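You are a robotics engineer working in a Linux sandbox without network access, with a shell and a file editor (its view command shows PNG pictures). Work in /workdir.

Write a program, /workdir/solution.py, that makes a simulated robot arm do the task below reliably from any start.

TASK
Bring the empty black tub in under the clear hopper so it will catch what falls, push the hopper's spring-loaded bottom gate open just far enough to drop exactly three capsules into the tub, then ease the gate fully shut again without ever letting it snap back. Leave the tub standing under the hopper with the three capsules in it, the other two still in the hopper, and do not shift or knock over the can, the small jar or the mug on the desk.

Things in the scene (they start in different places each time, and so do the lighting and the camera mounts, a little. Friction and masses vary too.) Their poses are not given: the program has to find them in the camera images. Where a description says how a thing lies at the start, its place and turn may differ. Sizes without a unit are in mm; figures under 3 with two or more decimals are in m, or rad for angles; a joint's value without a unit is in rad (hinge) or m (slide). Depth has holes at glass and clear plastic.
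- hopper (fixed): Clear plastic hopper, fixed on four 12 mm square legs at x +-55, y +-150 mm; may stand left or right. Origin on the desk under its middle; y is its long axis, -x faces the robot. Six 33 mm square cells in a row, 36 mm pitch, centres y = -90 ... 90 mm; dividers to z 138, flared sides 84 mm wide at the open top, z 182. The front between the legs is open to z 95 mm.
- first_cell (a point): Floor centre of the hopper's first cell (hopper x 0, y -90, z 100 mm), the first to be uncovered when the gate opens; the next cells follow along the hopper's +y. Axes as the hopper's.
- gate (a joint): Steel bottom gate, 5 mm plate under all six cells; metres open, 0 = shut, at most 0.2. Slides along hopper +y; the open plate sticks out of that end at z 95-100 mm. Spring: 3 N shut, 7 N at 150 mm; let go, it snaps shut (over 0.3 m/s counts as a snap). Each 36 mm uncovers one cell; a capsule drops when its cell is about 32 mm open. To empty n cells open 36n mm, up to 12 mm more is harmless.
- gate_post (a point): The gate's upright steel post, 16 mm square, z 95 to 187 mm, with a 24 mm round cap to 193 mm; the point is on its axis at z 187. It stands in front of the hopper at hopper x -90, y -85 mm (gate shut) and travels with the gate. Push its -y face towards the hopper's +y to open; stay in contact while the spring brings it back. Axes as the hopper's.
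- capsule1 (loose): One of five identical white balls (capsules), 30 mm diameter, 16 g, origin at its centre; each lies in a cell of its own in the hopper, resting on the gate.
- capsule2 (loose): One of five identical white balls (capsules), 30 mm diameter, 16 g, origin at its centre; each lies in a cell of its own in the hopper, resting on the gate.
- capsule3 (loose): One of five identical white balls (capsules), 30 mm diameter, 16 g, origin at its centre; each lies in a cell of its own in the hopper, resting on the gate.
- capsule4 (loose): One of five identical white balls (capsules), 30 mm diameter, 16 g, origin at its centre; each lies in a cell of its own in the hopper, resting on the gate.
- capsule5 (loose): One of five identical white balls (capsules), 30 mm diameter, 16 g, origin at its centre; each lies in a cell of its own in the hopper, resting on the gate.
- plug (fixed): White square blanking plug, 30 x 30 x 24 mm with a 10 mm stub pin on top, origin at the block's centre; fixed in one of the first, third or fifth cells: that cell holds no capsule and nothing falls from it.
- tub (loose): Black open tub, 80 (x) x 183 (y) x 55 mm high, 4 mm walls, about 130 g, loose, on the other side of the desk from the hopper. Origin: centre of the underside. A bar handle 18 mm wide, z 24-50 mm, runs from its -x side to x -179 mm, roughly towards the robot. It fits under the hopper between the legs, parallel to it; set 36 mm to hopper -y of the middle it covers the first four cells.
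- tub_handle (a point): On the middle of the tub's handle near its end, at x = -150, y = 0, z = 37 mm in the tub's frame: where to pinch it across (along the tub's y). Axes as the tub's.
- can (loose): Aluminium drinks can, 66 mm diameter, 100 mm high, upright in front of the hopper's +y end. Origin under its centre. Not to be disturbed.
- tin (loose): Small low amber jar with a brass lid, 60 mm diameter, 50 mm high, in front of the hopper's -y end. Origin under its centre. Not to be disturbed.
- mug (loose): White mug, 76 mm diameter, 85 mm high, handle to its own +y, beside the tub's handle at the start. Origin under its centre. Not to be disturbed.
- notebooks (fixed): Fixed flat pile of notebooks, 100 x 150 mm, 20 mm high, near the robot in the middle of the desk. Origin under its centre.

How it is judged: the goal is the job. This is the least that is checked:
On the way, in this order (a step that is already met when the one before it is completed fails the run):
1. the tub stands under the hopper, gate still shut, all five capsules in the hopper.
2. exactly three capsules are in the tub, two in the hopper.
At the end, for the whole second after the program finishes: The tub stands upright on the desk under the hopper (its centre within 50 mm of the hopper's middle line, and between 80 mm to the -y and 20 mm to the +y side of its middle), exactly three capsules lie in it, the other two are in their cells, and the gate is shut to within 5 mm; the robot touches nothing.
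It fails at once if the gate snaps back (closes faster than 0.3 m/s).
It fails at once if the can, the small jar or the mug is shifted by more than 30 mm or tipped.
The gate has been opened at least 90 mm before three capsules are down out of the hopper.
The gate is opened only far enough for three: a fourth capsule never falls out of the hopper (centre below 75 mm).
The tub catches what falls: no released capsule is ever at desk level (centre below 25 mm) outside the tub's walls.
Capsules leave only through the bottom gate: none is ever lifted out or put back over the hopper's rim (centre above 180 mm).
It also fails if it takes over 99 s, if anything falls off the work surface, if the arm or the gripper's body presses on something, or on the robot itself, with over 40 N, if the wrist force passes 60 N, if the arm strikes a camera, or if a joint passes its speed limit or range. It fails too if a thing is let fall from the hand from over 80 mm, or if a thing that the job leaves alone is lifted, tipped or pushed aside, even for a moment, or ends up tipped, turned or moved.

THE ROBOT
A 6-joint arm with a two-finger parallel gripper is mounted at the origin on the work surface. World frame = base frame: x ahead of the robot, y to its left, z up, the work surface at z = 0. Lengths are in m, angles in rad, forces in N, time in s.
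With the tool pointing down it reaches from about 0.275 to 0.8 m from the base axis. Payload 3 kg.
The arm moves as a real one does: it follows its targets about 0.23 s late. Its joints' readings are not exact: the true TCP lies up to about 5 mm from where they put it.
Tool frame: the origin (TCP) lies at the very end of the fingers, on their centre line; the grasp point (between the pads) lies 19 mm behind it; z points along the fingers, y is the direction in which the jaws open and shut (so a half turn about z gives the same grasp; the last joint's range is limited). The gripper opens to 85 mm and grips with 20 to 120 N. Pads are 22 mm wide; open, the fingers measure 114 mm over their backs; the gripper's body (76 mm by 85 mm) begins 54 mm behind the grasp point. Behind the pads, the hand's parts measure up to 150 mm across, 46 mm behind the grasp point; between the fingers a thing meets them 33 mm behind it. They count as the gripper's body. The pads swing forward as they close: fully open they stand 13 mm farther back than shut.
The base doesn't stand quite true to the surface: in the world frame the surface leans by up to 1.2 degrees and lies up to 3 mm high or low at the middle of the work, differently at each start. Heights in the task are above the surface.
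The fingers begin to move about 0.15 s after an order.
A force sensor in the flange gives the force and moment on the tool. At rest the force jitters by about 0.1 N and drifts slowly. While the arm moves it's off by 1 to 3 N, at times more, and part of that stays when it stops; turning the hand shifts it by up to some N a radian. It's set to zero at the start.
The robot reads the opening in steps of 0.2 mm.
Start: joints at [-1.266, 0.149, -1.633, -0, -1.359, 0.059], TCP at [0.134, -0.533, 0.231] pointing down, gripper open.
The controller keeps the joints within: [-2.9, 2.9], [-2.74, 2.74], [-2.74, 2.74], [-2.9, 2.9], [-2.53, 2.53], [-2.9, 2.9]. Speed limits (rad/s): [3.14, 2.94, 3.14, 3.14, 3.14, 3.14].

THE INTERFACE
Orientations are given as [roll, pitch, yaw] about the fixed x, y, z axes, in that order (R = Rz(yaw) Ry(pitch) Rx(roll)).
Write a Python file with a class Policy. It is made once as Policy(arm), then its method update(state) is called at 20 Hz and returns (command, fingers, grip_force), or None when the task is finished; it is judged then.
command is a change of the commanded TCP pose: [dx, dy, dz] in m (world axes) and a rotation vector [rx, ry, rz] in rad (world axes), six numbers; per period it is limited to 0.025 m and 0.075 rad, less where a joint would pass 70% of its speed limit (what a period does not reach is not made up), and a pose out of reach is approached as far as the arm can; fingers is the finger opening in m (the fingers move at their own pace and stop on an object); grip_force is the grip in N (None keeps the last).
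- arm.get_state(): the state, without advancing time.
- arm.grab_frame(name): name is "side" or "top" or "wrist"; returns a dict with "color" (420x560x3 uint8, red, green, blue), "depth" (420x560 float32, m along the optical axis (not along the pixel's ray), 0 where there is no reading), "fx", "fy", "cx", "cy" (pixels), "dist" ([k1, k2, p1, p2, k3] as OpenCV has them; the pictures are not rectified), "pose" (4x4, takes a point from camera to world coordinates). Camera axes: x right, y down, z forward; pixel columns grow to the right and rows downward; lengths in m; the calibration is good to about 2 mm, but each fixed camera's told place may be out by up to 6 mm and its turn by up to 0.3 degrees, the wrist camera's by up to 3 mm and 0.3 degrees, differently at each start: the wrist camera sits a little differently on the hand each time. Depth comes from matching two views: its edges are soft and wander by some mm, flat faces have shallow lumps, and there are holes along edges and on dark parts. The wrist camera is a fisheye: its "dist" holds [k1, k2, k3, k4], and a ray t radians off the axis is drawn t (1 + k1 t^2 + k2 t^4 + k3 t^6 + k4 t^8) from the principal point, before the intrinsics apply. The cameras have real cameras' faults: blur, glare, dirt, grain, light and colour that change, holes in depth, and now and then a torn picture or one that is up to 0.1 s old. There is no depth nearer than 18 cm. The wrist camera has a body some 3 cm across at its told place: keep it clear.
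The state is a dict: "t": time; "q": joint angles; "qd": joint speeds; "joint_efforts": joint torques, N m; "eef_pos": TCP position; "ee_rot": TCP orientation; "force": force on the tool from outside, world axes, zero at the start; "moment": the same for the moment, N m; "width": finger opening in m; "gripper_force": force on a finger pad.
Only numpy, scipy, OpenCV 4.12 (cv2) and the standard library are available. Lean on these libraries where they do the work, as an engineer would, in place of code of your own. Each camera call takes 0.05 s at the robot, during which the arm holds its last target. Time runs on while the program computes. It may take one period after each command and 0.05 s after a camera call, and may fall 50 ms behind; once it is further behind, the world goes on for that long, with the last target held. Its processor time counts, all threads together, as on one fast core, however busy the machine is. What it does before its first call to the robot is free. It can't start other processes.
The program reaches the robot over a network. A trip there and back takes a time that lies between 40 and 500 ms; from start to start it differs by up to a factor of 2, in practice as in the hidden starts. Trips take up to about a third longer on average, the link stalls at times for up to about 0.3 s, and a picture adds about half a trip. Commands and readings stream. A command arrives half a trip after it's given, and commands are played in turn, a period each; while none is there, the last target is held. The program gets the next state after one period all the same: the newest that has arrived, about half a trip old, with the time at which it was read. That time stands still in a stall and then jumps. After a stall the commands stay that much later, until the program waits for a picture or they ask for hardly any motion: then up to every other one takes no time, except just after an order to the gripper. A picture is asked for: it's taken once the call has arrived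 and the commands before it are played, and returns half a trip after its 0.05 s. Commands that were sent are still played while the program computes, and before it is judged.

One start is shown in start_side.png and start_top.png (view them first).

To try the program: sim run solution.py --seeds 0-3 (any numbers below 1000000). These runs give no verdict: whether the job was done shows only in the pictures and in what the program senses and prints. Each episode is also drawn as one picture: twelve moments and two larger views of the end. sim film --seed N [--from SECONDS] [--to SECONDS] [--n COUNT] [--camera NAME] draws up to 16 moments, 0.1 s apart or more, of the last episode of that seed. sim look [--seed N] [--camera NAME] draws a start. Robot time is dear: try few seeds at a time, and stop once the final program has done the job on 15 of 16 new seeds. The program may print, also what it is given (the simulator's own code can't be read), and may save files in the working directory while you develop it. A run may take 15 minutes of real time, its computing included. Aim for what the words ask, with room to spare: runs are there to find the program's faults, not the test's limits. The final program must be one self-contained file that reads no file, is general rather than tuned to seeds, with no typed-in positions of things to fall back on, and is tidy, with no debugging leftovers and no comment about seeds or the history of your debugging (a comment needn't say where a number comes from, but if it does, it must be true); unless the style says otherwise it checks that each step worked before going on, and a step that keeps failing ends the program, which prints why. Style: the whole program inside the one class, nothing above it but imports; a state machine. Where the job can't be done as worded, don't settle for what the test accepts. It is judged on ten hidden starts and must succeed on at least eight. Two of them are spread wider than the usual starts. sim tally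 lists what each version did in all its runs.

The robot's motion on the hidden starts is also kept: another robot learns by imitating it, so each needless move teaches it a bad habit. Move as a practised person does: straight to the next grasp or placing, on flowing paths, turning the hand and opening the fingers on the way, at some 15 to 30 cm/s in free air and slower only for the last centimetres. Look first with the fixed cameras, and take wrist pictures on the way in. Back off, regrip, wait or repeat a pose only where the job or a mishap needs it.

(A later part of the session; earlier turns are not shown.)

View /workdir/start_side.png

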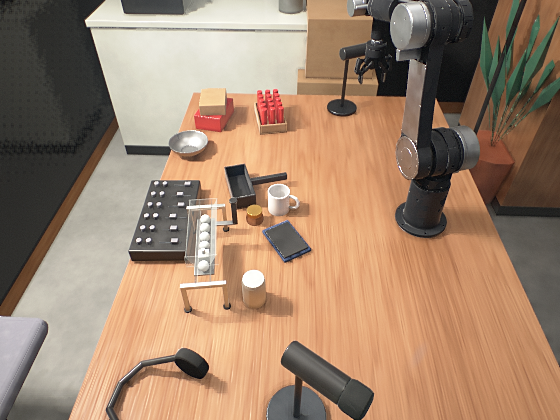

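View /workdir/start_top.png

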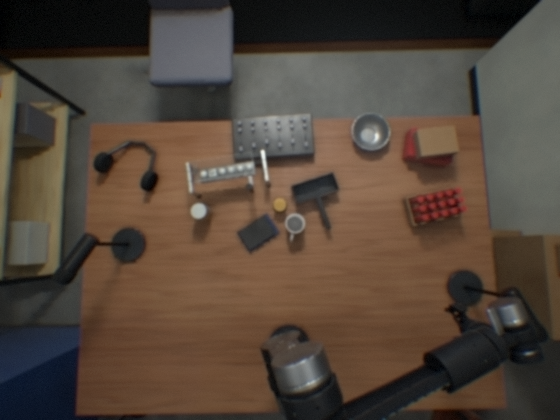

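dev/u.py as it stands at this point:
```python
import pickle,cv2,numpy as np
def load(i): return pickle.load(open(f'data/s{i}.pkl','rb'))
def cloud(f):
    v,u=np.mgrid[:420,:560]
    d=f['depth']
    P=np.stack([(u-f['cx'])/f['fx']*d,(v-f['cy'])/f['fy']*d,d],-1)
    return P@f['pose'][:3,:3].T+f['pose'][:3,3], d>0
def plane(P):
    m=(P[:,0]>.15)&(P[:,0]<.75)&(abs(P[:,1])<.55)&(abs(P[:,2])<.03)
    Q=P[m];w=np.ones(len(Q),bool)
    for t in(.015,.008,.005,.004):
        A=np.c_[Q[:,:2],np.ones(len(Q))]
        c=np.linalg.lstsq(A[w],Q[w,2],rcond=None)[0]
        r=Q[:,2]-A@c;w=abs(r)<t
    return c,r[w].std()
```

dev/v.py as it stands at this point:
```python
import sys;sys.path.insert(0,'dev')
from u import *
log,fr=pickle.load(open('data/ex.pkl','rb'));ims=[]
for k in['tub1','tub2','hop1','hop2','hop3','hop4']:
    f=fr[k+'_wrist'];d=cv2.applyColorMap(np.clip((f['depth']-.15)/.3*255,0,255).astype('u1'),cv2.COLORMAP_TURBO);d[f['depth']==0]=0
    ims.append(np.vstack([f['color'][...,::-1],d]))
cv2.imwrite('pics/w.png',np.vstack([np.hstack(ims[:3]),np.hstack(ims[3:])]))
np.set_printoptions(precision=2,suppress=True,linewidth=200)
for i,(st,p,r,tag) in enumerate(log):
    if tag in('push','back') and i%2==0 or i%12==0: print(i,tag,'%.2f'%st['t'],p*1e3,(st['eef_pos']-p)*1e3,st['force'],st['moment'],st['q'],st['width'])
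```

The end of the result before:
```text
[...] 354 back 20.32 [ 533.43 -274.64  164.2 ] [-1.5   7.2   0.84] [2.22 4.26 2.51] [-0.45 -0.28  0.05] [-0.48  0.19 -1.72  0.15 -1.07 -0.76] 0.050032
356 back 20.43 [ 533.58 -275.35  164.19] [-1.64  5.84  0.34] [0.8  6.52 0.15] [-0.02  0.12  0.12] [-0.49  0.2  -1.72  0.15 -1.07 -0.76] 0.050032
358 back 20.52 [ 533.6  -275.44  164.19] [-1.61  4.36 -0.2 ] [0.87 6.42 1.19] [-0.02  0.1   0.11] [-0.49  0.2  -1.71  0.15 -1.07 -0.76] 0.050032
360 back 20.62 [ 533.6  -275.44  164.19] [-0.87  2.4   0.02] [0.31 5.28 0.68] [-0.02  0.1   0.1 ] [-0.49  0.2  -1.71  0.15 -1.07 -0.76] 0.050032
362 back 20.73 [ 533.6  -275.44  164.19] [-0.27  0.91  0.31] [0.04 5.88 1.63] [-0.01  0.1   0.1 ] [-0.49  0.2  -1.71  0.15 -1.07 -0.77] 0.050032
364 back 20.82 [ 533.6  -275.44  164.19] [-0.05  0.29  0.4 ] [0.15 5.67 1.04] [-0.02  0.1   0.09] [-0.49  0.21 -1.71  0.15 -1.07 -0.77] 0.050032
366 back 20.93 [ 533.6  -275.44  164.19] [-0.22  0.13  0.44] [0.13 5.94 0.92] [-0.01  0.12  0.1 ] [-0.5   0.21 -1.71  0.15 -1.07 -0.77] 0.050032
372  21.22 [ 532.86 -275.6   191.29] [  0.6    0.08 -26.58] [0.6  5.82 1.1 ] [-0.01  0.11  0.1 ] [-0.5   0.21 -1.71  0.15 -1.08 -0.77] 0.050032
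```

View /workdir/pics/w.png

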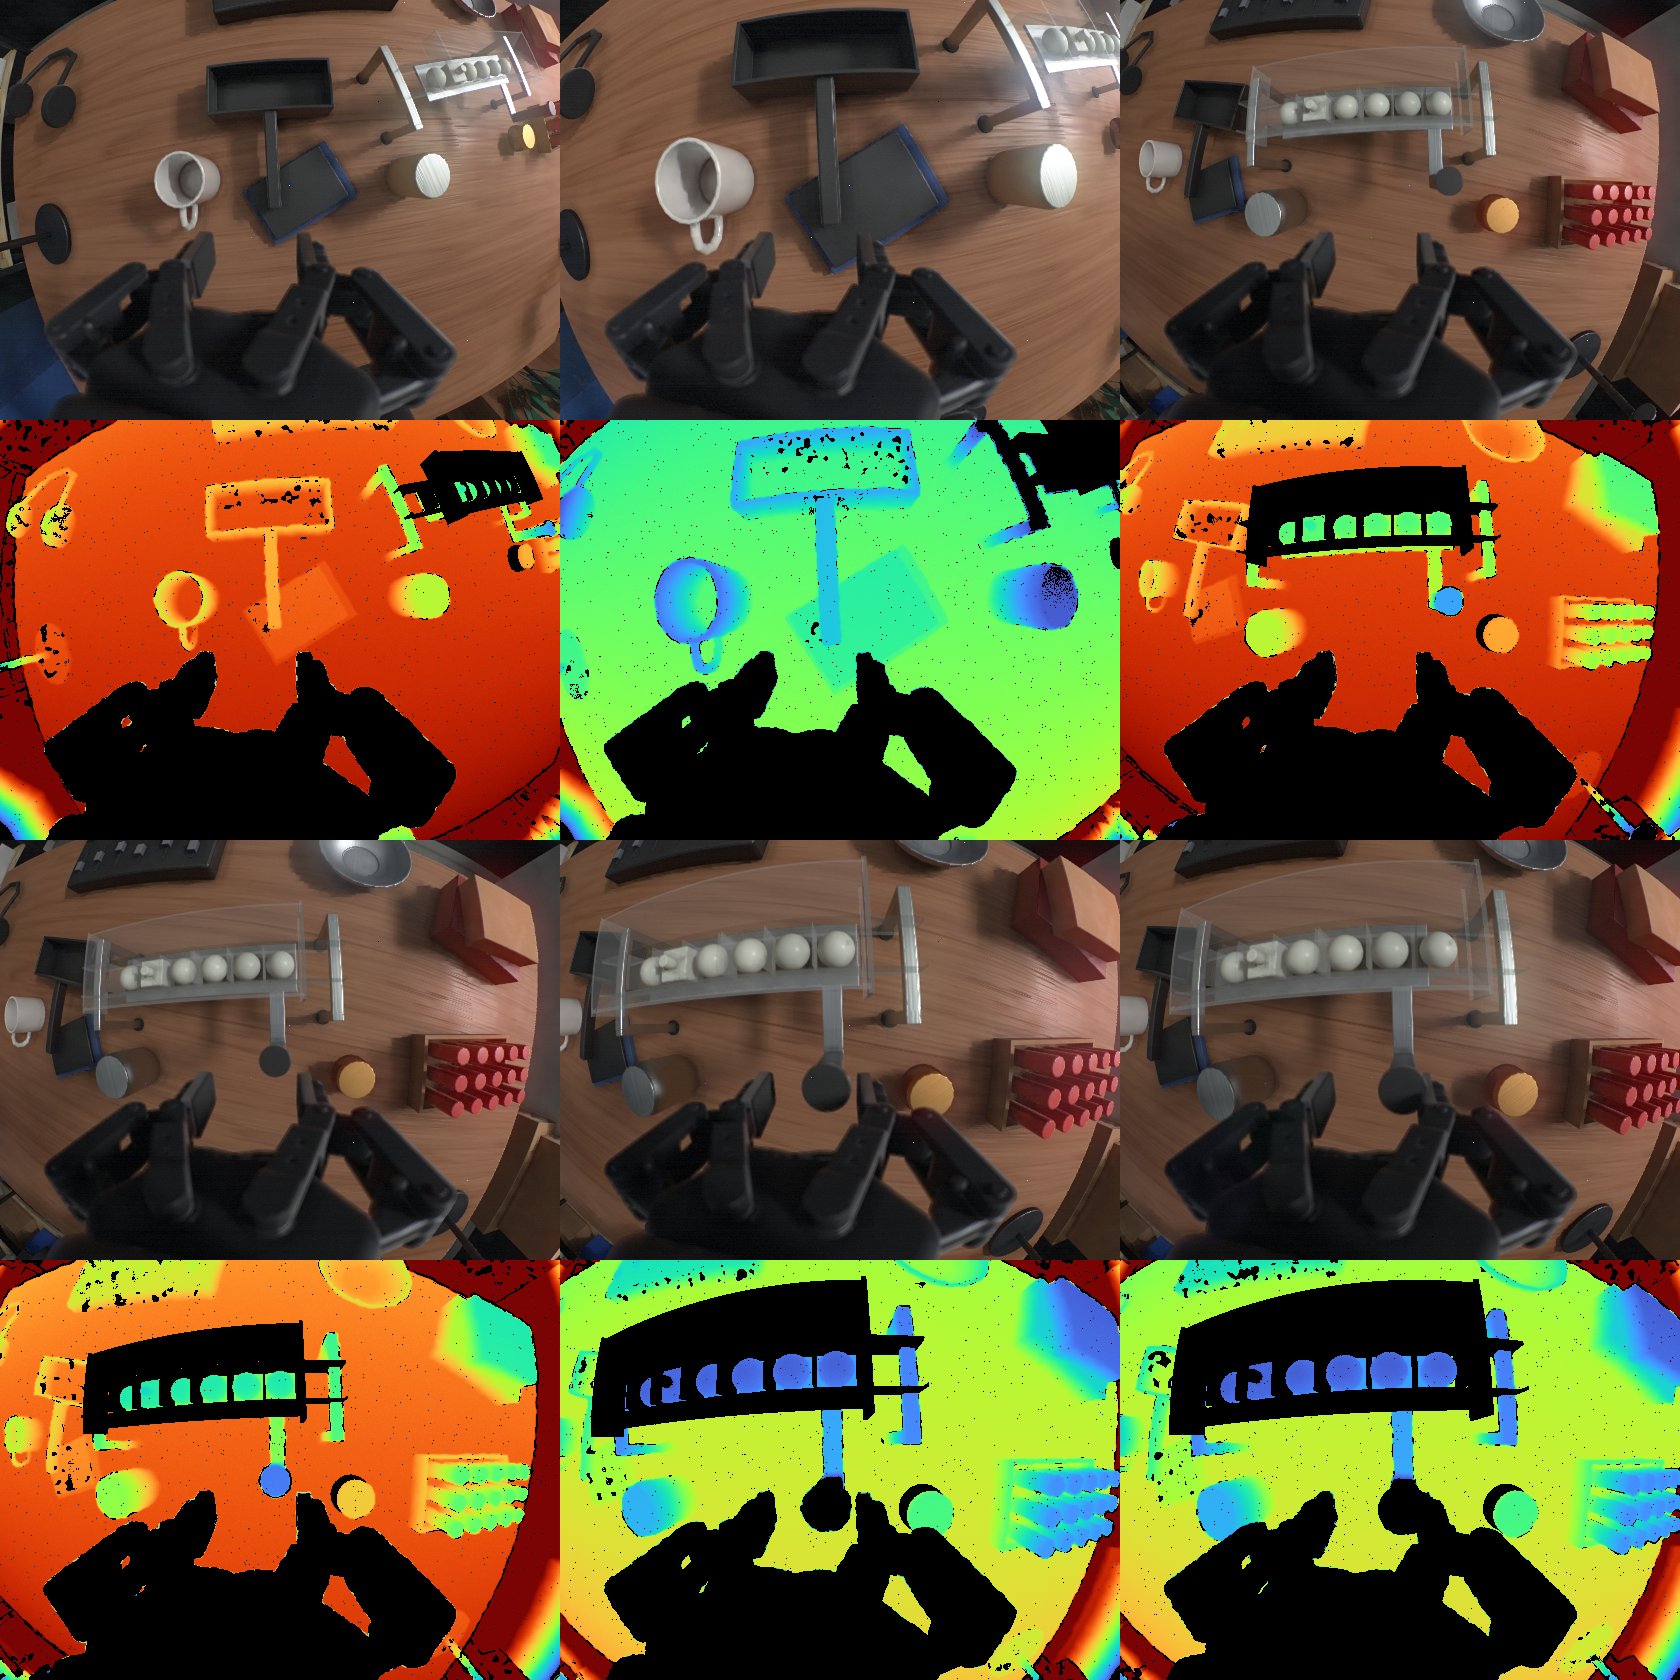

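```bash
cd /workdir; cat > dev/v.py <<'E'
import sys;sys.path.insert(0,'dev')
from u import *
from scipy.optimize import least_squares
from scipy.spatial.transform import Rotation as Ro
np.set_printoptions(precision=4,suppress=True,linewidth=200)
log,fr=pickle.load(open('data/ex.pkl','rb'))
Q=np.array([l[0]['q'] for l in log]);P=np.array([l[0]['eef_pos'] for l in log]);E=Ro.from_euler('xyz',[l[0]['ee_rot'] for l in log]).as_matrix()
def wr(p,Q):
    a,d,L2,L3,o3,oy=p[:6]
    t=Q[:,1]-Q[:,2]
    r=a+L2*np.sin(Q[:,1])+L3*np.sin(t)+o3*np.cos(t);z=d+L2*np.cos(Q[:,1])+L3*np.cos(t)-o3*np.sin(t)
    return np.c_[r*np.cos(Q[:,0])-oy*np.sin(Q[:,0]),r*np.sin(Q[:,0])+oy*np.cos(Q[:,0]),z]
def res(p):
    t=Q[:,1]-Q[:,2];ey=np.c_[-np.sin(Q[:,0]),np.cos(Q[:,0]),0*t];ex=np.c_[np.cos(t)*np.cos(Q[:,0]),np.cos(t)*np.sin(Q[:,0]),-np.sin(t)]
    return (wr(p,Q)+p[6]*E[:,:,2]+p[7]*(ey*np.cos(Q[:,3:4])+p[8]*ex*np.sin(Q[:,3:4]))-P).ravel()
r=least_squares(res,[0,.4,.4,.4,0,0,.3,0.01,1]);print(r.x,abs(r.fun).max())
for q3 in(-2.5,-2.6,-2.74):
  for q2 in(-.8,-.5,-.2,0,.2): print(q2,q3,wr(r.x,np.array([[0,q2,q3]]))[0]-[0,0,r.x[6]])
def wc(f):
    v,u=np.mgrid[:420,:560];a=(u-f['cx'])/f['fx'];b=(v-f['cy'])/f['fy'];rd=np.hypot(a,b)+1e-9
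    t=np.linspace(0,1.45,300);k=f['dist'];th=np.interp(rd,t*(1+k[0]*t**2+k[1]*t**4+k[2]*t**6+k[3]*t**8),t);s=np.tan(th)/rd;d=f['depth']
    return (np.stack([a*s*d,b*s*d,d],-1)@f['pose'][:3,:3].T+f['pose'][:3,3])[(d>0)&(th<1.1)]
h=fr['h'];ims=[]
for k in('hop1','hop2'):
    X=wc(fr[k+'_wrist']);c,s=plane(X);print(c,s)
    n=np.r_[-c[:2],1];n/=np.linalg.norm(n);R=Ro.align_vectors([n],[[0,0,1]])[0]*Ro.from_euler('z',h[3])
    L=R.inv().apply(X-[h[1],h[2],h[1:3]@c[:2]+c[2]])*1e3
    L=L[(abs(L[:,0])<120)&(abs(L[:,1])<180)&(L[:,2]>8)]
    col=cv2.applyColorMap(np.clip(L[:,2]/200*255,0,255).astype('u1'),cv2.COLORMAP_TURBO)[:,0]
    im=np.zeros((1320,1080,3),'u1')
    for x in range(-180,181,10): im[:,min(1079,(x+180)*3)]=40 if x%50 else 90
    for x in range(-120,121,10): im[(120-x)*3]=40 if x%50 else 90
    for z in range(10,200,10): im[1319-z*3]=40 if z%50 else 90
    o=np.argsort(L[:,2])
    for p,cc in zip(L[o],col[o]):
        cv2.circle(im,(int((180-p[1])*3),int((120-p[0])*3)),1,cc.tolist(),-1);cv2.circle(im,(int((180-p[1])*3),int(1319-p[2]*3)),0,cc.tolist(),-1)
    ims.append(im)
cv2.imwrite('pics/w.png',np.hstack(ims))
E
python3 dev/v.py
```

View /workdir/pics/w.png

```text
[  -0.0001    0.2838    0.3769    0.5044    0.0001   -0.032     0.3193    0.     9690.7163] 0.00033175333519826905
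-0.8 -2.5 [ 0.2296 -0.032   0.162 ]
-0.5 -2.5 [ 0.2777 -0.032   0.0852]
-0.2 -2.5 [ 0.301  -0.032  -0.0023]
0 -2.5 [ 0.3016 -0.032  -0.0628]
0.2 -2.5 [ 0.2902 -0.032  -0.1222]
-0.8 -2.6 [ 0.2206 -0.032   0.1124]
-0.5 -2.6 [ 0.2545 -0.032   0.0405]
-0.2 -2.6 [ 0.2656 -0.032  -0.0381]
0 -2.6 [ 0.2598 -0.032  -0.0909]
0.2 -2.6 [ 0.2436 -0.032  -0.1414]
-0.8 -2.74 [ 0.1998 -0.032   0.0449]
-0.5 -2.74 [ 0.2147 -0.032  -0.0177]
-0.2 -2.74 [ 0.2103 -0.032  -0.082 ]
0 -2.74 [ 0.1969 -0.032  -0.1229]
0.2 -2.74 [ 0.1756 -0.032  -0.1603]
[-0.0083 -0.0051  0.0063] 0.0009414761339726858
[-0.0086 -0.0053  0.0061] 0.0009331711267450393
```

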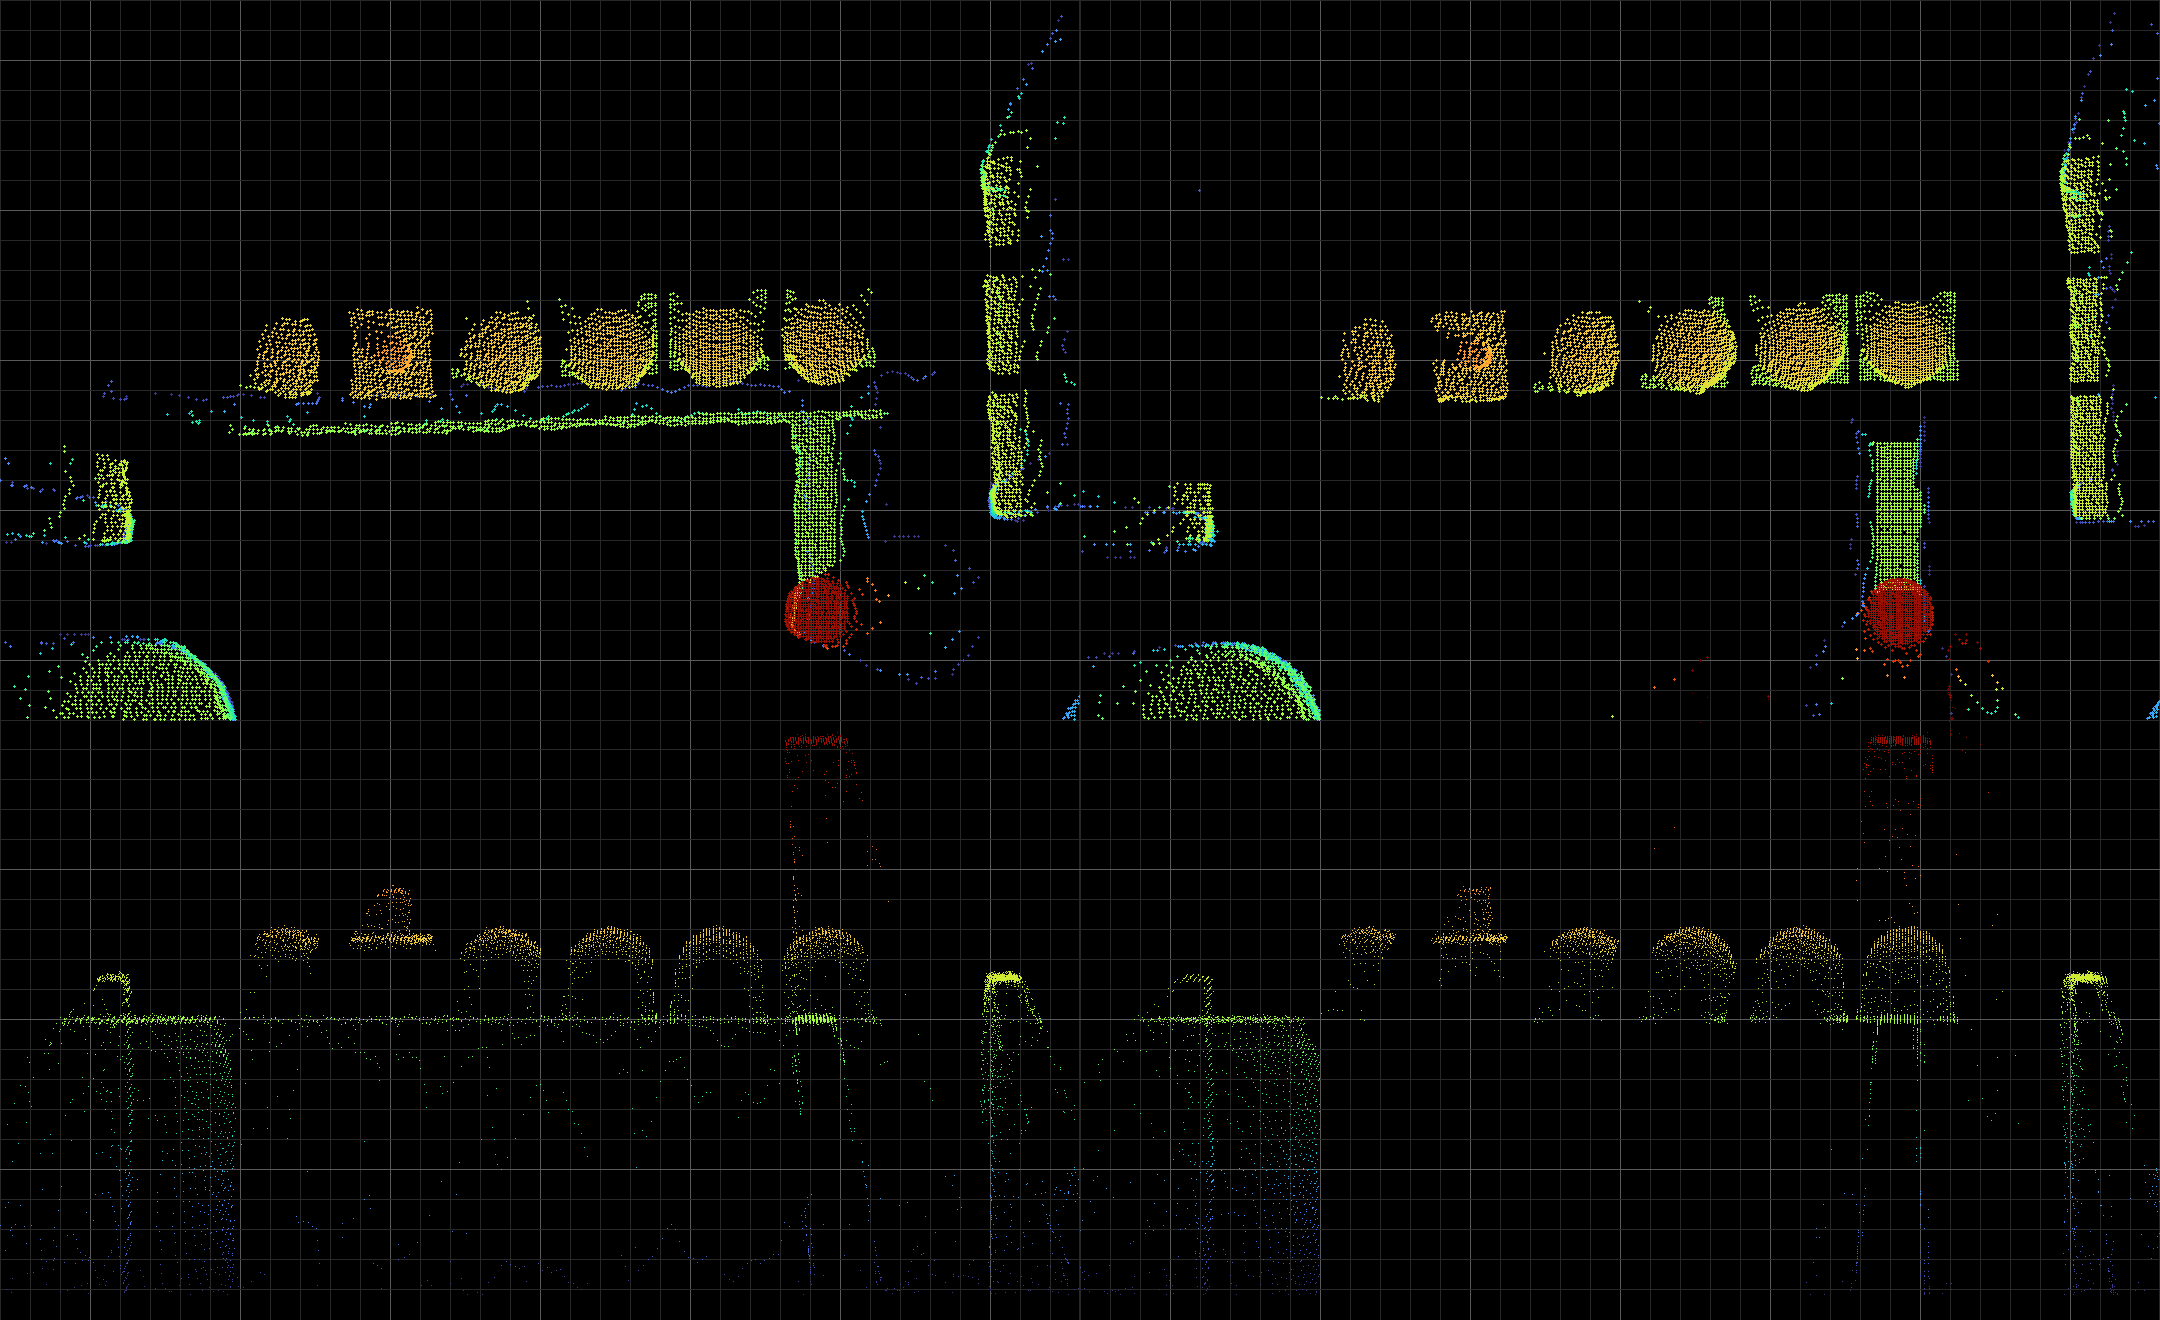

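```bash
cd /workdir; cat > solution.py <<'E'
from collections import Counter, deque

import cv2
import numpy as np
from scipy.optimize import least_squares
from scipy.spatial.transform import Rotation


class Policy:
    """Put the tub under the hopper, let three capsules drop into it, ease the gate shut.

    A state is a method that queues some motion and returns the next state, which runs when
    that motion has been sent. All work is done in the desk frame: the world frame levelled
    to the desk. A thing's pose is (x, y, z, yaw), the hand's is (x, y, z, roll, pitch, yaw).
    """

    # Motion
    PERIOD = 0.05
    BLEND = 11                   # periods over which the path is smoothed
    LAG = 5                      # periods for the arm to catch up with its target
    FAST, BRISK, GENTLE, CREEP = 0.28, 0.17, 0.10, 0.04
    TURN_RATE = 0.9
    INNER_REACH = 0.25           # least distance of the wrist from the base axis
    HAND_LENGTH = 0.32           # wrist to TCP
    FORCE_LIMIT = 35.0
    TRIES = 3

    # Tub
    GRIP = 80.0
    HANDLE_OPENING = 0.046
    HANDLE_WIDTH = 0.018
    GRASP = (-0.160, 0.0, 0.029)  # TCP in the tub's frame
    LEAN = 0.26                  # leaning the hand back keeps its camera off the post
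    TUB_Y = -0.032               # the tub's place along the hopper
    ENTRY_X = -0.167             # where it comes down, clear of the post
    RIDE = 0.029                 # over the notebooks and under the gate
    OVER_CLUTTER, OVER_HOPPER = 0.140, 0.225

    # Hopper
    PITCH = 0.036
    CELLS = -0.090 + 0.036 * np.arange(6)
    POST = (-0.090, -0.085)
    POST_FACE = -0.093
    POST_OPENING = 0.056
    FINGERTIP = (0.0, 0.028, -0.006)  # the pushing fingertip in the tool frame
    PUSH_TURN = (0.26, 0.35)     # roll and lean that put the fingertip in under the cap
    PUSH_Z, ABOVE_POST = 0.163, 0.215
    STANDOFF = 0.015
    OVERTRAVEL = 0.005
    CONTACT_MOMENT = 0.25

    # Solid models for fitting: boxes as centre and half sizes
    TUB_BOXES = np.array(
        [(x, 0, 0.0275, 0.002, 0.0915, 0.0275) for x in (-0.038, 0.038)]
        + [(0, y, 0.0275, 0.040, 0.002, 0.0275) for y in (-0.0895, 0.0895)]
        + [(-0.1095, 0, 0.037, 0.0695, 0.009, 0.013)])
    HOPPER_BOXES = np.array(
        [(x, y, 0.051, 0.006, 0.006, 0.051) for x in (-0.055, 0.055) for y in (-0.15, 0.15)]
        + [(0, y, 0.108, 0.061, 0.006, 0.006) for y in (-0.15, 0.15)]
        + [(0, 0, 0.0975, 0.021, 0.108, 0.0025), (-0.055, -0.085, 0.0975, 0.040, 0.008, 0.0025),
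           (-0.090, -0.085, 0.141, 0.008, 0.008, 0.046)])

    # Height map of the arm's working area
    GRID, MAP_CORNER, MAP_SHAPE = 0.004, np.array([0.25, -0.62]), (150, 310)

    def __init__(self, arm):
        self.arm = arm
        self.state = self.survey
        self.reading = None
        self.failures = Counter()
        self.rays = {}
        self.desk = Rotation.identity()
        self.queue = deque()
        self.window = deque(maxlen=self.BLEND)
        self.weights = np.hanning(self.BLEND + 2)[1:-1]
        self.weights /= self.weights.sum()
        self.goal = self.sent = None
        self.opening = self.HANDLE_OPENING
        self.tub = self.hopper = self.lane = self.lean = None
        self.tub_inside = False
        self.emptied = self.kept = None
        self.felt = None
        self.shut_y = self.travel = self.trouble = None

    def update(self, state):
        self.reading = state
        if np.linalg.norm(state["force"]) > self.FORCE_LIMIT:
            return self.stop("the hand ran into something")
        if self.felt is not None:
            self.felt.append(self.feel(state))
        while not self.queue:
            if self.state is None:
                return None
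            self.state = self.state()
        target, opening = self.queue.popleft()
        self.window.append(target)
        pose = self.weights @ np.array(self.window)
        shift = self.desk.apply(pose[:3] - self.sent[:3])
        turn = self.desk.apply((self.attitude(pose) * self.attitude(self.sent).inv()).as_rotvec())
        self.sent = pose
        return np.r_[shift, turn], opening, self.GRIP

    # ------------------------------------------------------------------ states

    def survey(self):
        """Find the desk, the hopper, the tub and the way in, with the fixed cameras."""
        clouds = [self.picture(name) for name in ("top", "side")]
        planes = [self.desk_plane(cloud) for cloud in clouds]
        if any(plane is None for plane in planes):
            return self.retry(self.survey, "the desk is not seen")
        slope = np.mean(planes, axis=0)[:2]
        desk = Rotation.align_vectors([np.r_[-slope, 1]], [[0, 0, 1]])[0]
        views = [self.level(desk.inv().apply(cloud)) for cloud in clouds]
        heights = self.height_map(np.vstack([points for points, _ in views]))
        yaws = np.radians(np.arange(-52, 53, 4))
        poses = []
        for name, pattern, model in (("hopper", self.hopper_pattern, self.hopper_distance),
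                                     ("tub", self.tub_pattern, self.tub_distance)):
            guess, score = self.match(heights, pattern, yaws)
            fits = [self.fit(view, model, guess, 40) for view in views]
            fits = [fit for fit in fits if fit is not None]
            if score < 0.9 or not fits:
                return self.retry(self.survey, f"the {name} is not found")
            poses.append(np.mean(fits, axis=0))
        self.hopper, self.tub = poses
        self.lane = self.find_lane(views[0][0])
        self.desk = desk
        self.sent = self.goal = self.hand_pose(self.reading)
        self.window.extend([self.goal] * self.BLEND)
        entry = self.place(self.hopper, self.ENTRY_X + self.GRASP[0], self.lane, 0)
        room = (np.hypot(*entry[:2]) - self.INNER_REACH) / self.HAND_LENGTH
        self.lean = np.clip(room, 0, self.LEAN)
        return self.reach

    def reach(self):
        """Swing round the base to a point above the handle."""
        above = self.holding(self.tub, 0.125)
        via = (self.goal + above) / 2
        via[:2] *= max(1, 0.36 / np.hypot(*via[:2]))
        via[2] = max(self.goal[2], self.OVER_HOPPER)
        self.move(via, self.FAST)
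        self.move(above, self.FAST)
        self.settle()
        return self.sight_tub

    def sight_tub(self):
        """Measure the tub from the wrist; the fixed cameras' error carries over to the hopper."""
        tub = self.fit(self.look(), self.tub_distance, self.tub, 300)
        if tub is None:
            return self.retry(self.sight_tub, "the wrist camera does not see the tub")
        if not self.failures["grasp"]:
            self.hopper[:3] += tub[:3] - self.tub[:3]
        self.tub = tub
        return self.grasp

    def grasp(self):
        self.move(self.holding(self.tub, 0.07), self.FAST)
        self.move(self.holding(self.tub, 0.02), self.BRISK)
        self.move(self.holding(self.tub), self.GENTLE)
        self.hold(self.BLEND - 2)
        self.opening = 0.0
        self.hold(6)
        return self.await_fingers(lambda width: width < self.HANDLE_WIDTH + 0.003, self.check_grasp)

    def check_grasp(self):
        if self.has_handle():
            return self.slide_in if self.tub_inside else self.carry
        self.opening = self.HANDLE_OPENING
        self.hold(10)
        if self.tub_inside:
            return self.retry(self.rise, "the fingers miss the handle", "grasp")
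        self.move(self.holding(self.tub, 0.125), self.BRISK)
        self.settle()
        return self.retry(self.sight_tub, "the fingers miss the handle", "grasp")

    def carry(self):
        """Take the tub in an arc, no higher than needed, to the front of the hopper."""
        entry = self.place(self.hopper, self.ENTRY_X, self.lane, 0)
        track = np.linspace(self.tub, entry, 25)
        tall = [(x, y) for x in (-0.045, 0.045) for y in np.linspace(-0.112, 0.112, 9)]
        tall += [(self.POST[0] - 0.012, self.POST[1] + y) for y in (-0.012, 0.012)]
        tall = np.array([self.place(self.hopper, x, y, 0)[:3] for x, y in tall])
        need = []
        for pose in track:
            x, y, _ = self.local(pose, tall).T
            over = self.within(x, y, -0.22, 0.058, -0.115, 0.115).any()
            need.append(self.OVER_HOPPER if over else self.OVER_CLUTTER)
        apart = np.linalg.norm(track[:, None, :2] - track[None, :, :2], axis=2)
        self.move(self.holding(self.tub, 0.015), self.GENTLE)
        for pose, height in zip(track, (need - 0.7 * apart).max(axis=1)):
            self.move(self.holding(pose, height), self.FAST)
        self.move(self.holding(entry, self.RIDE), self.BRISK)
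        return self.slide_in

    def slide_in(self):
        """Go in between the can and the jar and set the tub down under the first four cells."""
        if not self.has_handle():
            return self.stop("the tub slipped out of the fingers")
        self.tub = self.place(self.hopper, 0, self.TUB_Y, 0)
        if self.tub_inside:
            self.move(self.goal + [0, 0, 0.008, 0, 0, 0], self.GENTLE)
        else:
            for x, y in ((-0.125, self.lane), (-0.035, (self.lane + self.TUB_Y) / 2)):
                self.move(self.holding(self.place(self.hopper, x, y, 0), self.RIDE), self.BRISK)
        self.move(self.holding(self.tub, 0.010), self.GENTLE)
        self.move(self.holding(self.tub), self.CREEP)
        self.hold(self.BLEND)
        self.tub_inside = True
        self.opening = self.HANDLE_OPENING
        self.hold(4)
        return self.await_fingers(lambda width: width > 0.03, self.check_release)

    def check_release(self):
        if self.reading["width"] > 0.03:
            return self.rise
        self.hold(10)
        return self.retry(self.check_release, "the fingers do not open")

    def rise(self):
        """Go up past the post to where the wrist camera looks into the cells."""
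        self.move(self.holding(self.tub, 0.03), self.BRISK)
        self.move(self.holding(self.tub, 0.15), self.FAST)
        self.opening = self.POST_OPENING
        self.move(self.lookout(), self.FAST)
        self.settle()
        return self.inspect

    def inspect(self):
        """Measure the hopper, check the tub's place and find the plug."""
        view = self.look()
        hopper = self.fit(view, self.hopper_distance, self.hopper, 500)
        tub = self.fit(view, self.tub_distance, self.tub, 150)
        if hopper is None or tub is None:
            return self.retry(self.inspect, "the wrist camera does not see the hopper and the tub")
        self.hopper, self.tub = hopper, tub
        x, y, _ = self.local(hopper, tub[:3])
        if abs(x) > 0.012 or abs(y - self.TUB_Y) > 0.014 or abs(tub[3] - hopper[3]) > 0.08:
            return self.retry(self.regrip, "the tub does not stand under the cells")
        cells = self.read_cells(view)
        if cells.count("capsule") != 5 or "plug" not in cells[::2]:
            return self.retry(self.inspect, f"the cells are not made out: {cells}")
        capsules = [i for i, content in enumerate(cells) if content == "capsule"]
        self.emptied, self.kept = capsules[:3], capsules[3:]
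        self.travel = self.PITCH * (self.emptied[-1] + 1) + self.OVERTRAVEL
        return self.push

    def regrip(self):
        self.opening = self.HANDLE_OPENING
        self.move(self.holding(self.tub, 0.15), self.BRISK)
        return self.grasp

    def push(self):
        """Straddle the post, meet its face softly and push most of the way."""
        clear = self.POST_FACE - self.STANDOFF
        self.felt = []
        self.move(self.pushing(clear, self.ABOVE_POST), self.BRISK)
        self.move(self.pushing(clear), self.GENTLE)
        self.move(self.pushing(self.POST_FACE + 0.008), self.CREEP)
        self.move(self.pushing(self.POST_FACE + self.travel - 0.022), self.GENTLE)
        self.move(self.pushing(self.POST_FACE + self.travel - 0.010), self.CREEP)
        return self.finish_push

    def finish_push(self):
        """Count the gate's travel from where the post was first felt."""
        self.shut_y = self.contact_place()
        if self.shut_y is None:
            if self.feel(self.reading)[0] < self.POST_FACE + 0.03 and self.failures["feel"] < 40:
                self.failures["feel"] += 1
                self.hold(1)
                return self.finish_push
            self.shut_y, self.trouble = self.POST_FACE, "the gate's spring is not felt"
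            return self.close_gate
        self.felt = None
        self.move(self.pushing(self.shut_y + self.travel), self.CREEP)
        self.settle()
        return self.check_drop

    def check_drop(self):
        """Open a little further only while the third capsule is seen still in its cell."""
        last = self.emptied[-1]
        if self.read_cells(self.look())[last] != "capsule":
            return self.close_gate
        if self.travel >= self.PITCH * (last + 1) + 0.011:
            self.trouble = "the third capsule does not drop"
            return self.close_gate
        self.travel += 0.0035
        self.move(self.pushing(self.shut_y + self.travel), self.CREEP)
        self.settle()
        return self.check_drop

    def close_gate(self):
        """Let the spring follow the finger home, then lift the hand clear."""
        self.felt = None
        clear = self.shut_y - self.STANDOFF
        self.move(self.pushing(self.shut_y + 0.012), self.GENTLE)
        self.move(self.pushing(self.shut_y - 0.004), self.CREEP)
        self.move(self.pushing(clear), self.GENTLE)
        self.move(self.pushing(clear, self.ABOVE_POST), self.BRISK)
        self.move(self.lookout(), self.BRISK)
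        self.settle()
        return self.verify

    def verify(self):
        if self.trouble:
            return self.stop(self.trouble)
        view = self.look()
        cells = self.read_cells(view)
        left = [i for i, content in enumerate(cells) if content == "capsule"]
        if left != self.kept:
            if set(left) > set(self.kept):
                return self.retry(self.push, f"too few capsules dropped: {cells}")
            return self.retry(self.verify, f"the cells are not as they should be: {cells}")
        x, y, z = self.local(self.hopper, view[0]).T
        cap = (z > 0.188) & (z < 0.2) & (abs(x - self.POST[0]) < 0.02)
        if cap.sum() < 20 or np.median(y[cap]) - self.POST[1] > 0.004:
            return self.retry(self.verify, "the gate is not seen shut")
        print("Done: three capsules dropped, two left in the hopper, gate shut.")
        return None

    def await_fingers(self, done, then):
        """A state that holds still until the fingers' opening satisfies `done`, 2 s at most."""
        deadline = self.reading["t"] + 2.0 + len(self.queue) * self.PERIOD

        def waiting():
            if done(self.reading["width"]) or self.reading["t"] > deadline:
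                return then
            self.hold(1)
            return waiting
        return waiting

    def retry(self, state, why, step=None):
        step = step or why.split(":")[0]
        self.failures[step] += 1
        if self.failures[step] > self.TRIES:
            return self.stop(why)
        print(f"Trying again: {why}.")
        return state

    def stop(self, why):
        print(f"Stopped: {why}.")
        self.queue.clear()
        self.state = None

    # ------------------------------------------------------------------ motion

    def move(self, pose, speed):
        """Queue a straight move; `update` rounds the corners between moves."""
        change = pose - self.goal
        duration = max(np.linalg.norm(change[:3]) / speed, np.linalg.norm(change[3:]) / self.TURN_RATE)
        steps = max(1, round(duration / self.PERIOD))
        self.queue.extend((step, self.opening) for step in np.linspace(self.goal, pose, steps + 1)[1:])
        self.goal = pose

    def hold(self, periods):
        self.queue.extend([(self.goal, self.opening)] * periods)

    def settle(self):
        self.hold(self.BLEND + self.LAG - 2)

    def holding(self, tub, lift=0.0):
        """The hand's pose at the handle of a tub that is `lift` above the given pose."""
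        x, y, z, yaw = self.place(tub, *self.GRASP)
        return np.array([x, y, z + lift, 0, -self.lean, yaw])

    def lookout(self):
        x, y, z, yaw = self.place(self.hopper, -0.135, -0.045, 0.245)
        return np.array([x, y, z, 0, -self.LEAN, yaw])

    def pushing(self, y, z=PUSH_Z):
        """The hand's pose with its pushing fingertip on the post's line at the hopper's y, z."""
        tip = self.place(self.hopper, self.POST[0], y, z)
        pose = np.r_[tip[:3], self.PUSH_TURN[0], -self.PUSH_TURN[1], tip[3]]
        pose[:3] -= self.attitude(pose).apply(self.FINGERTIP)
        return pose

    @staticmethod
    def attitude(pose):
        """The tool's rotation; the hand's angles are zero when it points straight down."""
        return Rotation.from_euler("xyz", pose[3:] + [np.pi, 0, 0])

    def hand_pose(self, state):
        turn = self.desk.inv() * Rotation.from_euler("xyz", state["ee_rot"])
        angles = (turn * Rotation.from_euler("x", -np.pi)).as_euler("xyz")
        return np.r_[self.desk.inv().apply(state["eef_pos"]), angles]

    @staticmethod
    def place(frame, x, y, z):
        """The pose at (x, y, z) in a thing's frame."""
        c, s = np.cos(frame[3]), np.sin(frame[3])
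        return frame + [c * x - s * y, s * x + c * y, z, 0]

    @staticmethod
    def local(frame, points):
        """Points in a thing's frame."""
        c, s = np.cos(frame[3]), np.sin(frame[3])
        return (points - frame[:3]) @ np.array([[c, -s, 0], [s, c, 0], [0, 0, 1]])

    # ------------------------------------------------------------------ touch

    def has_handle(self):
        return abs(self.reading["width"] - self.HANDLE_WIDTH) < 0.005

    def feel(self, state):
        """The pushing fingertip's y and z at the hopper, and the moment that resists it."""
        hand = self.hand_pose(state)
        turn = self.attitude(hand)
        _, y, z = self.local(self.hopper, hand[:3] + turn.apply(self.FINGERTIP))
        return y, z, -(self.desk * turn).inv().apply(state["moment"])[0]

    def contact_place(self):
        """The fingertip's y when the spring's preload came on, or None if it has not."""
        y, z, moment = np.array(self.felt).T
        free = (y < self.POST_FACE - 0.007) & (z < self.ABOVE_POST + 0.01)
        if not free.any():
            return None
        loaded = moment - np.median(moment[free]) > self.CONTACT_MOMENT
        if not loaded[-1]:
            return None
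        started = np.flatnonzero(free)[-1]
        first = started + np.argmax(loaded[started:])
        return np.clip(self.POST_FACE, y[first - 1], max(y[first - 1], y[first]))

    # ------------------------------------------------------------------ sight

    def picture(self, name):
        """A camera's depth picture as points in the world frame."""
        frame = self.arm.grab_frame(name)
        depth = frame["depth"].ravel()
        if name not in self.rays:
            rows, columns = np.indices(frame["depth"].shape, dtype=float)
            pixels = np.stack([columns, rows], axis=-1).reshape(-1, 1, 2)
            matrix = np.array([[frame["fx"], 0, frame["cx"]], [0, frame["fy"], frame["cy"]], [0, 0, 1]])
            lens = cv2.fisheye if name == "wrist" else cv2
            rays = lens.undistortPoints(pixels, matrix, np.asarray(frame["dist"], float))[:, 0]
            self.rays[name] = np.c_[rays, np.ones(len(rays))]
        rays = self.rays[name]
        good = (depth > 0) & (np.hypot(rays[:, 0], rays[:, 1]) < 1.7)
        points = (rays[good] * depth[good, None]) @ frame["pose"][:3, :3].T + frame["pose"][:3, 3]
        low, high = self.MAP_CORNER, self.MAP_CORNER + self.GRID * np.array(self.MAP_SHAPE)
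        x, y, z = points.T
        return points[self.within(x, y, low[0], high[0], low[1], high[1]) & (z > -0.04) & (z < 0.25)]

    def look(self):
        return self.level(self.desk.inv().apply(self.picture("wrist")))

    @staticmethod
    def desk_plane(points):
        """(a, b, c) of the desk's plane z = a x + b y + c, or None."""
        points = points[abs(points[:, 2]) < 0.03][::5]
        if len(points) < 300:
            return None
        terms = np.c_[points[:, :2], np.ones(len(points))]
        plane = np.array([0, 0, np.median(points[:, 2])])
        for band in (0.015, 0.008, 0.005, 0.004):
            near = abs(points[:, 2] - terms @ plane) < band
            plane = np.linalg.lstsq(terms[near], points[near, 2], rcond=None)[0]
        return plane

    def level(self, points):
        """A view: the points that stand above the desk, and the desk's plane in that picture."""
        plane = self.desk_plane(points)
        if plane is None:
            return points[:0], np.zeros(3)
        return points[points[:, 2] - points[:, :2] @ plane[:2] - plane[2] > 0.014], plane

    def height_map(self, points):
        cells = ((points[:, :2] - self.MAP_CORNER) / self.GRID).astype(int)
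        cells = np.clip(cells, 0, np.array(self.MAP_SHAPE) - 1)
        heights = np.zeros(self.MAP_SHAPE)
        np.maximum.at(heights, tuple(cells.T), points[:, 2])
        return heights

    @staticmethod
    def within(x, y, x0, x1, y0, y1):
        return (x >= x0) & (x <= x1) & (y >= y0) & (y <= y1)

    def hopper_pattern(self, x, y):
        """(lowest, highest, weight, area): capsules, crossbars, post and the gaps beside them."""
        return [(0.100, 0.145, 1, self.within(x, y, -0.012, 0.012, -0.1, 0.1)),
                (0.075, 0.130, 1, self.within(x, abs(y), -0.06, 0.06, 0.144, 0.156)),
                (0.150, 0.210, 0.5, np.hypot(x - self.POST[0], y - self.POST[1]) < 0.012),
                (0.070, 1, -1.5, self.within(abs(x), y, 0.035, 0.07, -0.05, 0.13))]

    def tub_pattern(self, x, y):
        """(lowest, highest, weight, area): walls, handle, the hollow and the handle's sides."""
        inside = self.within(x, y, -0.033, 0.033, -0.084, 0.084)
        return [(0.010, 0.070, 1, self.within(x, y, -0.043, 0.043, -0.094, 0.094) & ~inside),
                (0.028, 0.070, 1, self.within(x, y, -0.179, -0.04, -0.009, 0.009)),
                (0.030, 1, -1, self.within(x, y, -0.02, 0.02, -0.07, 0.07)),
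                (0.030, 1, -1, self.within(x, abs(y), -0.179, -0.06, 0.02, 0.04))]

    def match(self, heights, pattern, yaws):
        """The pose at which a pattern suits the height map best, and its score."""
        a, b = np.mgrid[-46:47, -46:47] * self.GRID
        best = None, -np.inf
        for yaw in yaws:
            c, s = np.cos(yaw), np.sin(yaw)
            score = sum(cv2.filter2D(np.float32((heights > low) & (heights < high)), -1,
                                     np.float32(area * weight / area.sum()), borderType=cv2.BORDER_CONSTANT)
                        for low, high, weight, area in pattern(c * a + s * b, c * b - s * a))
            cell = np.unravel_index(score.argmax(), score.shape)
            if score[cell] > best[1]:
                best = np.r_[self.MAP_CORNER + (np.array(cell) + 0.5) * self.GRID, 0, yaw], score[cell]
        return best

    @staticmethod
    def box_distance(points, boxes):
        out = abs(points[:, None] - boxes[:, :3]) - boxes[:, 3:]
        return (np.linalg.norm(np.maximum(out, 0), axis=2) + np.minimum(out.max(axis=2), 0)).min(axis=1)

    def capsule_distance(self, points):
        x, y, z = points.T
        along = abs(y[:, None] - self.CELLS).min(axis=1)
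        return np.sqrt(x ** 2 + along ** 2 + (z - 0.115) ** 2) - 0.015

    def tub_distance(self, points):
        return self.box_distance(points, self.TUB_BOXES)

    def hopper_distance(self, points):
        out = np.c_[np.hypot(*(points[:, :2] - self.POST).T) - 0.012, abs(points[:, 2] - 0.190) - 0.003]
        cap = np.linalg.norm(np.maximum(out, 0), axis=1) + np.minimum(out.max(axis=1), 0)
        return np.min([self.box_distance(points, self.HOPPER_BOXES), self.capsule_distance(points), cap], axis=0)

    def fit(self, view, distance, guess, least):
        """Fit a model standing on the desk to a view; None unless `least` points bear it out."""
        points, plane = view
        pose = np.r_[guess[:2], plane @ [*guess[:2], 1], guess[3]]
        points = points[np.hypot(*(points[:, :2] - pose[:2]).T) < 0.21]
        points = points - np.outer((points[:, :2] - pose[:2]) @ plane[:2], [0, 0, 1])
        points = points[points[:, 2] > pose[2] + 0.026]
        thinning = max(1, len(points) // 4000)
        points = points[::thinning]

        def misfit(free, some):
            return distance(self.local(np.insert(free, 2, pose[2]), some))

        free = pose[[0, 1, 3]]
        for gate, scale in ((0.018, 0.005), (0.006, 0.002)):
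            near = points[misfit(free, points) < gate]
            if len(near) * thinning < least:
                return None
            free = least_squares(misfit, free, args=(near[::len(near) // 1500 + 1],), loss="cauchy",
                                 f_scale=scale, x_scale=[1, 1, 10], ftol=1e-4, max_nfev=25).x
        if np.mean(abs(misfit(free, near)) < 0.004) < 0.6:
            return None
        return np.insert(free, 2, pose[2])

    def find_lane(self, points):
        """The hopper y nearest the tub's place at which it passes the can and the jar with room."""
        x, y, z = self.local(self.hopper, points).T
        front = (x > self.ENTRY_X - 0.05) & (x < -0.11) & (z > 0.035) & (z < 0.11) & (abs(y) < 0.25)
        can, jar = np.sort(y[front & (y > 0)]), np.sort(-y[front & (y < 0)])
        high = can[3] if len(can) > 10 else np.inf
        low = -jar[3] if len(jar) > 10 else -np.inf
        half = min(0.0915 + 0.028, (high - low) / 2)
        return np.clip(np.clip(self.TUB_Y, low + half, high - half), -0.040, 0.010)

    def read_cells(self, view):
        """What each cell holds: 'capsule', 'plug', or 'nothing' that can be seen."""
        points, plane = view
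        points = self.local(self.hopper, points - np.outer(points[:, :2] @ plane[:2] + plane[2] - self.hopper[2],
                                                           [0, 0, 1]))
        points = points[(abs(points[:, 0]) < 0.016) & (points[:, 2] > 0.120) & (points[:, 2] < 0.150)]
        contents = []
        for centre in self.CELLS:
            top = points[abs(points[:, 1] - centre) < 0.016]
            if len(top) < 25:
                contents.append("nothing")
            else:
                contents.append("plug" if np.mean(top[:, 2] > 0.135) > 0.05 else "capsule")
        return contents
E
cat > dev/wrap.py <<'E'

import pickle, os, time
Base=Policy
class Rec:
    def __init__(s,arm,pol): s.arm=arm;s.pol=pol;s.frames=[]
    def grab_frame(s,n):
        f=s.arm.grab_frame(n);s.frames.append((s.pol.state.__name__,n,f,s.arm.get_state()));return f
    def get_state(s): return s.arm.get_state()
class Policy(Base):
    def __init__(s,arm):
        Base.__init__(s,Rec(arm,s));s.log=[];s.ev=[];s.last=None
        for n in 'survey sight_tub check_grasp slide_in check_release inspect finish_push check_drop close_gate verify'.split():
            setattr(s,n,s.wrap(n,getattr(s,n)))
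        s.state=s.survey
    def wrap(s,n,f):
        def g():
            t=time.process_time();h0=None if s.hopper is None else s.hopper.copy();t0=None if s.tub is None else s.tub.copy()
            r=f();dt=time.process_time()-t;o=''
            mm=lambda v:np.round(np.array(v)*1e3,1).tolist()
            if s.hopper is None: return r
            if n=='survey':o=f'hop {mm(s.hopper)} tub {mm(s.tub)} lane {s.lane:.3f} lean {s.lean:.2f}'
            if n=='sight_tub':o=f'dtub {mm(s.tub-t0)}'
            if n in('check_grasp','slide_in'):o=f"w {s.reading['width']:.4f}"
            if n=='inspect':o=f'dhop {mm(s.local(h0,s.hopper[:3]))} {mm(s.hopper[3]-h0[3])} tub in hop {mm(s.local(s.hopper,s.tub[:3]))} {mm(s.tub[3]-s.hopper[3])} {s.emptied}'
            if n=='finish_push':o=f'contact-vision {None if s.shut_y is None else mm(s.shut_y-s.POST_FACE)}'
            if n=='check_drop':o=f'travel {mm(s.feel(s.arm.get_state())[0]-s.shut_y)}'
            if o:print(f"{s.reading['t']:.1f} {n} cpu {dt:.2f} {o}")
            s.ev.append((n,s.reading['t'],s.hopper.copy(),s.tub.copy()))
            return r
        g.__name__=n
        return g
    def read_cells(s,v):
        r=Base.read_cells(s,v);print('  cells',''.join(x[0] for x in r));return r
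    def update(s,st):
        r=Base.update(s,st);s.log.append((st,None if s.sent is None else s.sent.copy(),getattr(s.state,'__name__','')))
        if r is None:
            pickle.dump(dict(log=s.log,ev=s.ev,frames=s.arm.frames,desk=s.desk.as_rotvec()),open('/workdir/data/last.pkl','wb'))
        return r
E
cat > dev/go.sh <<'E'
cd /workdir; cat solution.py dev/wrap.py > dev/rec.py
for s in "$@"; do sim run dev/rec.py --seeds $s | grep -v '^1 run'; mv data/last.pkl data/r$s.pkl; done
E
cat > dev/off.py <<'E'
import sys;sys.path[:0]=['/workdir','/workdir/dev']
from u import *
import solution,time
np.set_printoptions(precision=1,suppress=True,linewidth=200)
class A:
    def __init__(s,d):s.d=d
    def grab_frame(s,n):return s.d[n][0]
class P(solution.Policy):
    def match(s,*a):
        r=super().match(*a);print(' sc %.2f'%r[1],end='');return r
    def fit(s,v,d,g,l):
        r=super().fit(v,d,g,l);print('',None if r is None else (r-g)[[0,1,3]]*1e3,end='');return r
for i in range(12):
    d=load(i);p=P(A(d));p.reading=d['state'];t=time.process_time();p.survey();print(' lane %.3f lean %.2f cpu %.2f'%(p.lane,p.lean,time.process_time()-t))
E
python3 dev/off.py
```

```text
 sc 1.83 [  4.7  -3.1 -21.3] [ -3.2  -4.6 -31.2] sc 1.59 [ 4.  -7.8 -2.7] [-4.6 -2.4 -0.8] lane -0.032 lean 0.26 cpu 1.15
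 sc 1.39 [ 1.4  0.6 13.7] [  4.7 -16.   37.9] sc 1.54 [-0.7  9.3  4.6] [ 0.8 -3.4 19.5] lane -0.032 lean 0.26 cpu 1.16
 sc 1.84 [-0.2  0.9  7.7] [ 1.   1.5 -1.4] sc 1.64 [ -2.1  -8.5 -49.1] [ 1.8 -0.6  9.6] lane -0.032 lean 0.26 cpu 1.15
 sc 1.55 [  2.8   1.7 -14.5] [  0.9  -2.8 -15.3] sc 1.76 [0.9 1.8 7.9] [-2.4  3.3 31.3] lane -0.032 lean 0.26 cpu 1.11
 sc 1.82 [  0.3   1.8 -16.3] [ 2.9 -0.1 -8.4] sc 1.69 [ -4.5  -5.  -36.7] [  2.2  -2.3 -12.9] lane -0.032 lean 0.26 cpu 1.14
 sc 1.71 [  0.5  -1.4 -50.5] [  3.5  -4.7 -23.8] sc 1.86 [  0.   -2.7 -29. ] [ 0.1 -1.6 -9.1] lane -0.032 lean 0.26 cpu 1.15
 sc 1.80 [0.5 0.8 9.3] [4.5 1.2 0.2] sc 1.66 [-0.8  0.6 15.2] [ 2.6  4.4 42.5] lane -0.032 lean 0.26 cpu 1.13
 sc 1.65 [ 2.3 -1.5 -4.7] [  4.2  -2.3 -13.2] sc 1.78 [-1.8 -2.7  1.7] [ 1.1  1.5 23.5] lane -0.032 lean 0.26 cpu 1.18
 sc 1.75 [3.3 4.1 7.2] [-2.  -2.9  8.4] sc 1.64 [ 4.8 -1.4 31.8] [ 0.8 -1.3 39.2] lane -0.032 lean 0.26 cpu 1.20
 sc 1.44 [ 4.2  2.2 -1.1] [ 3.5 -2.4  3. ] sc 1.75 [ 3.  -5.5  3.1] [-3.  -1.5  2.8] lane -0.035 lean 0.26 cpu 1.10
 sc 1.88 [  4.4  -1.  -40.5] [ -0.2   2.2 -48.3] sc 1.67 [ 2.2 -0.5 31.7] [-0.2  5.1 23.5] lane -0.032 lean 0.26 cpu 1.11
 sc 1.59 [  0.4   2.1 -25.1] [ 11.7  -3.3 -35.5] sc 1.56 [-8.1  8.3 34.2] [ 3.9  3.8 47.5] lane -0.034 lean 0.26 cpu 1.15
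```

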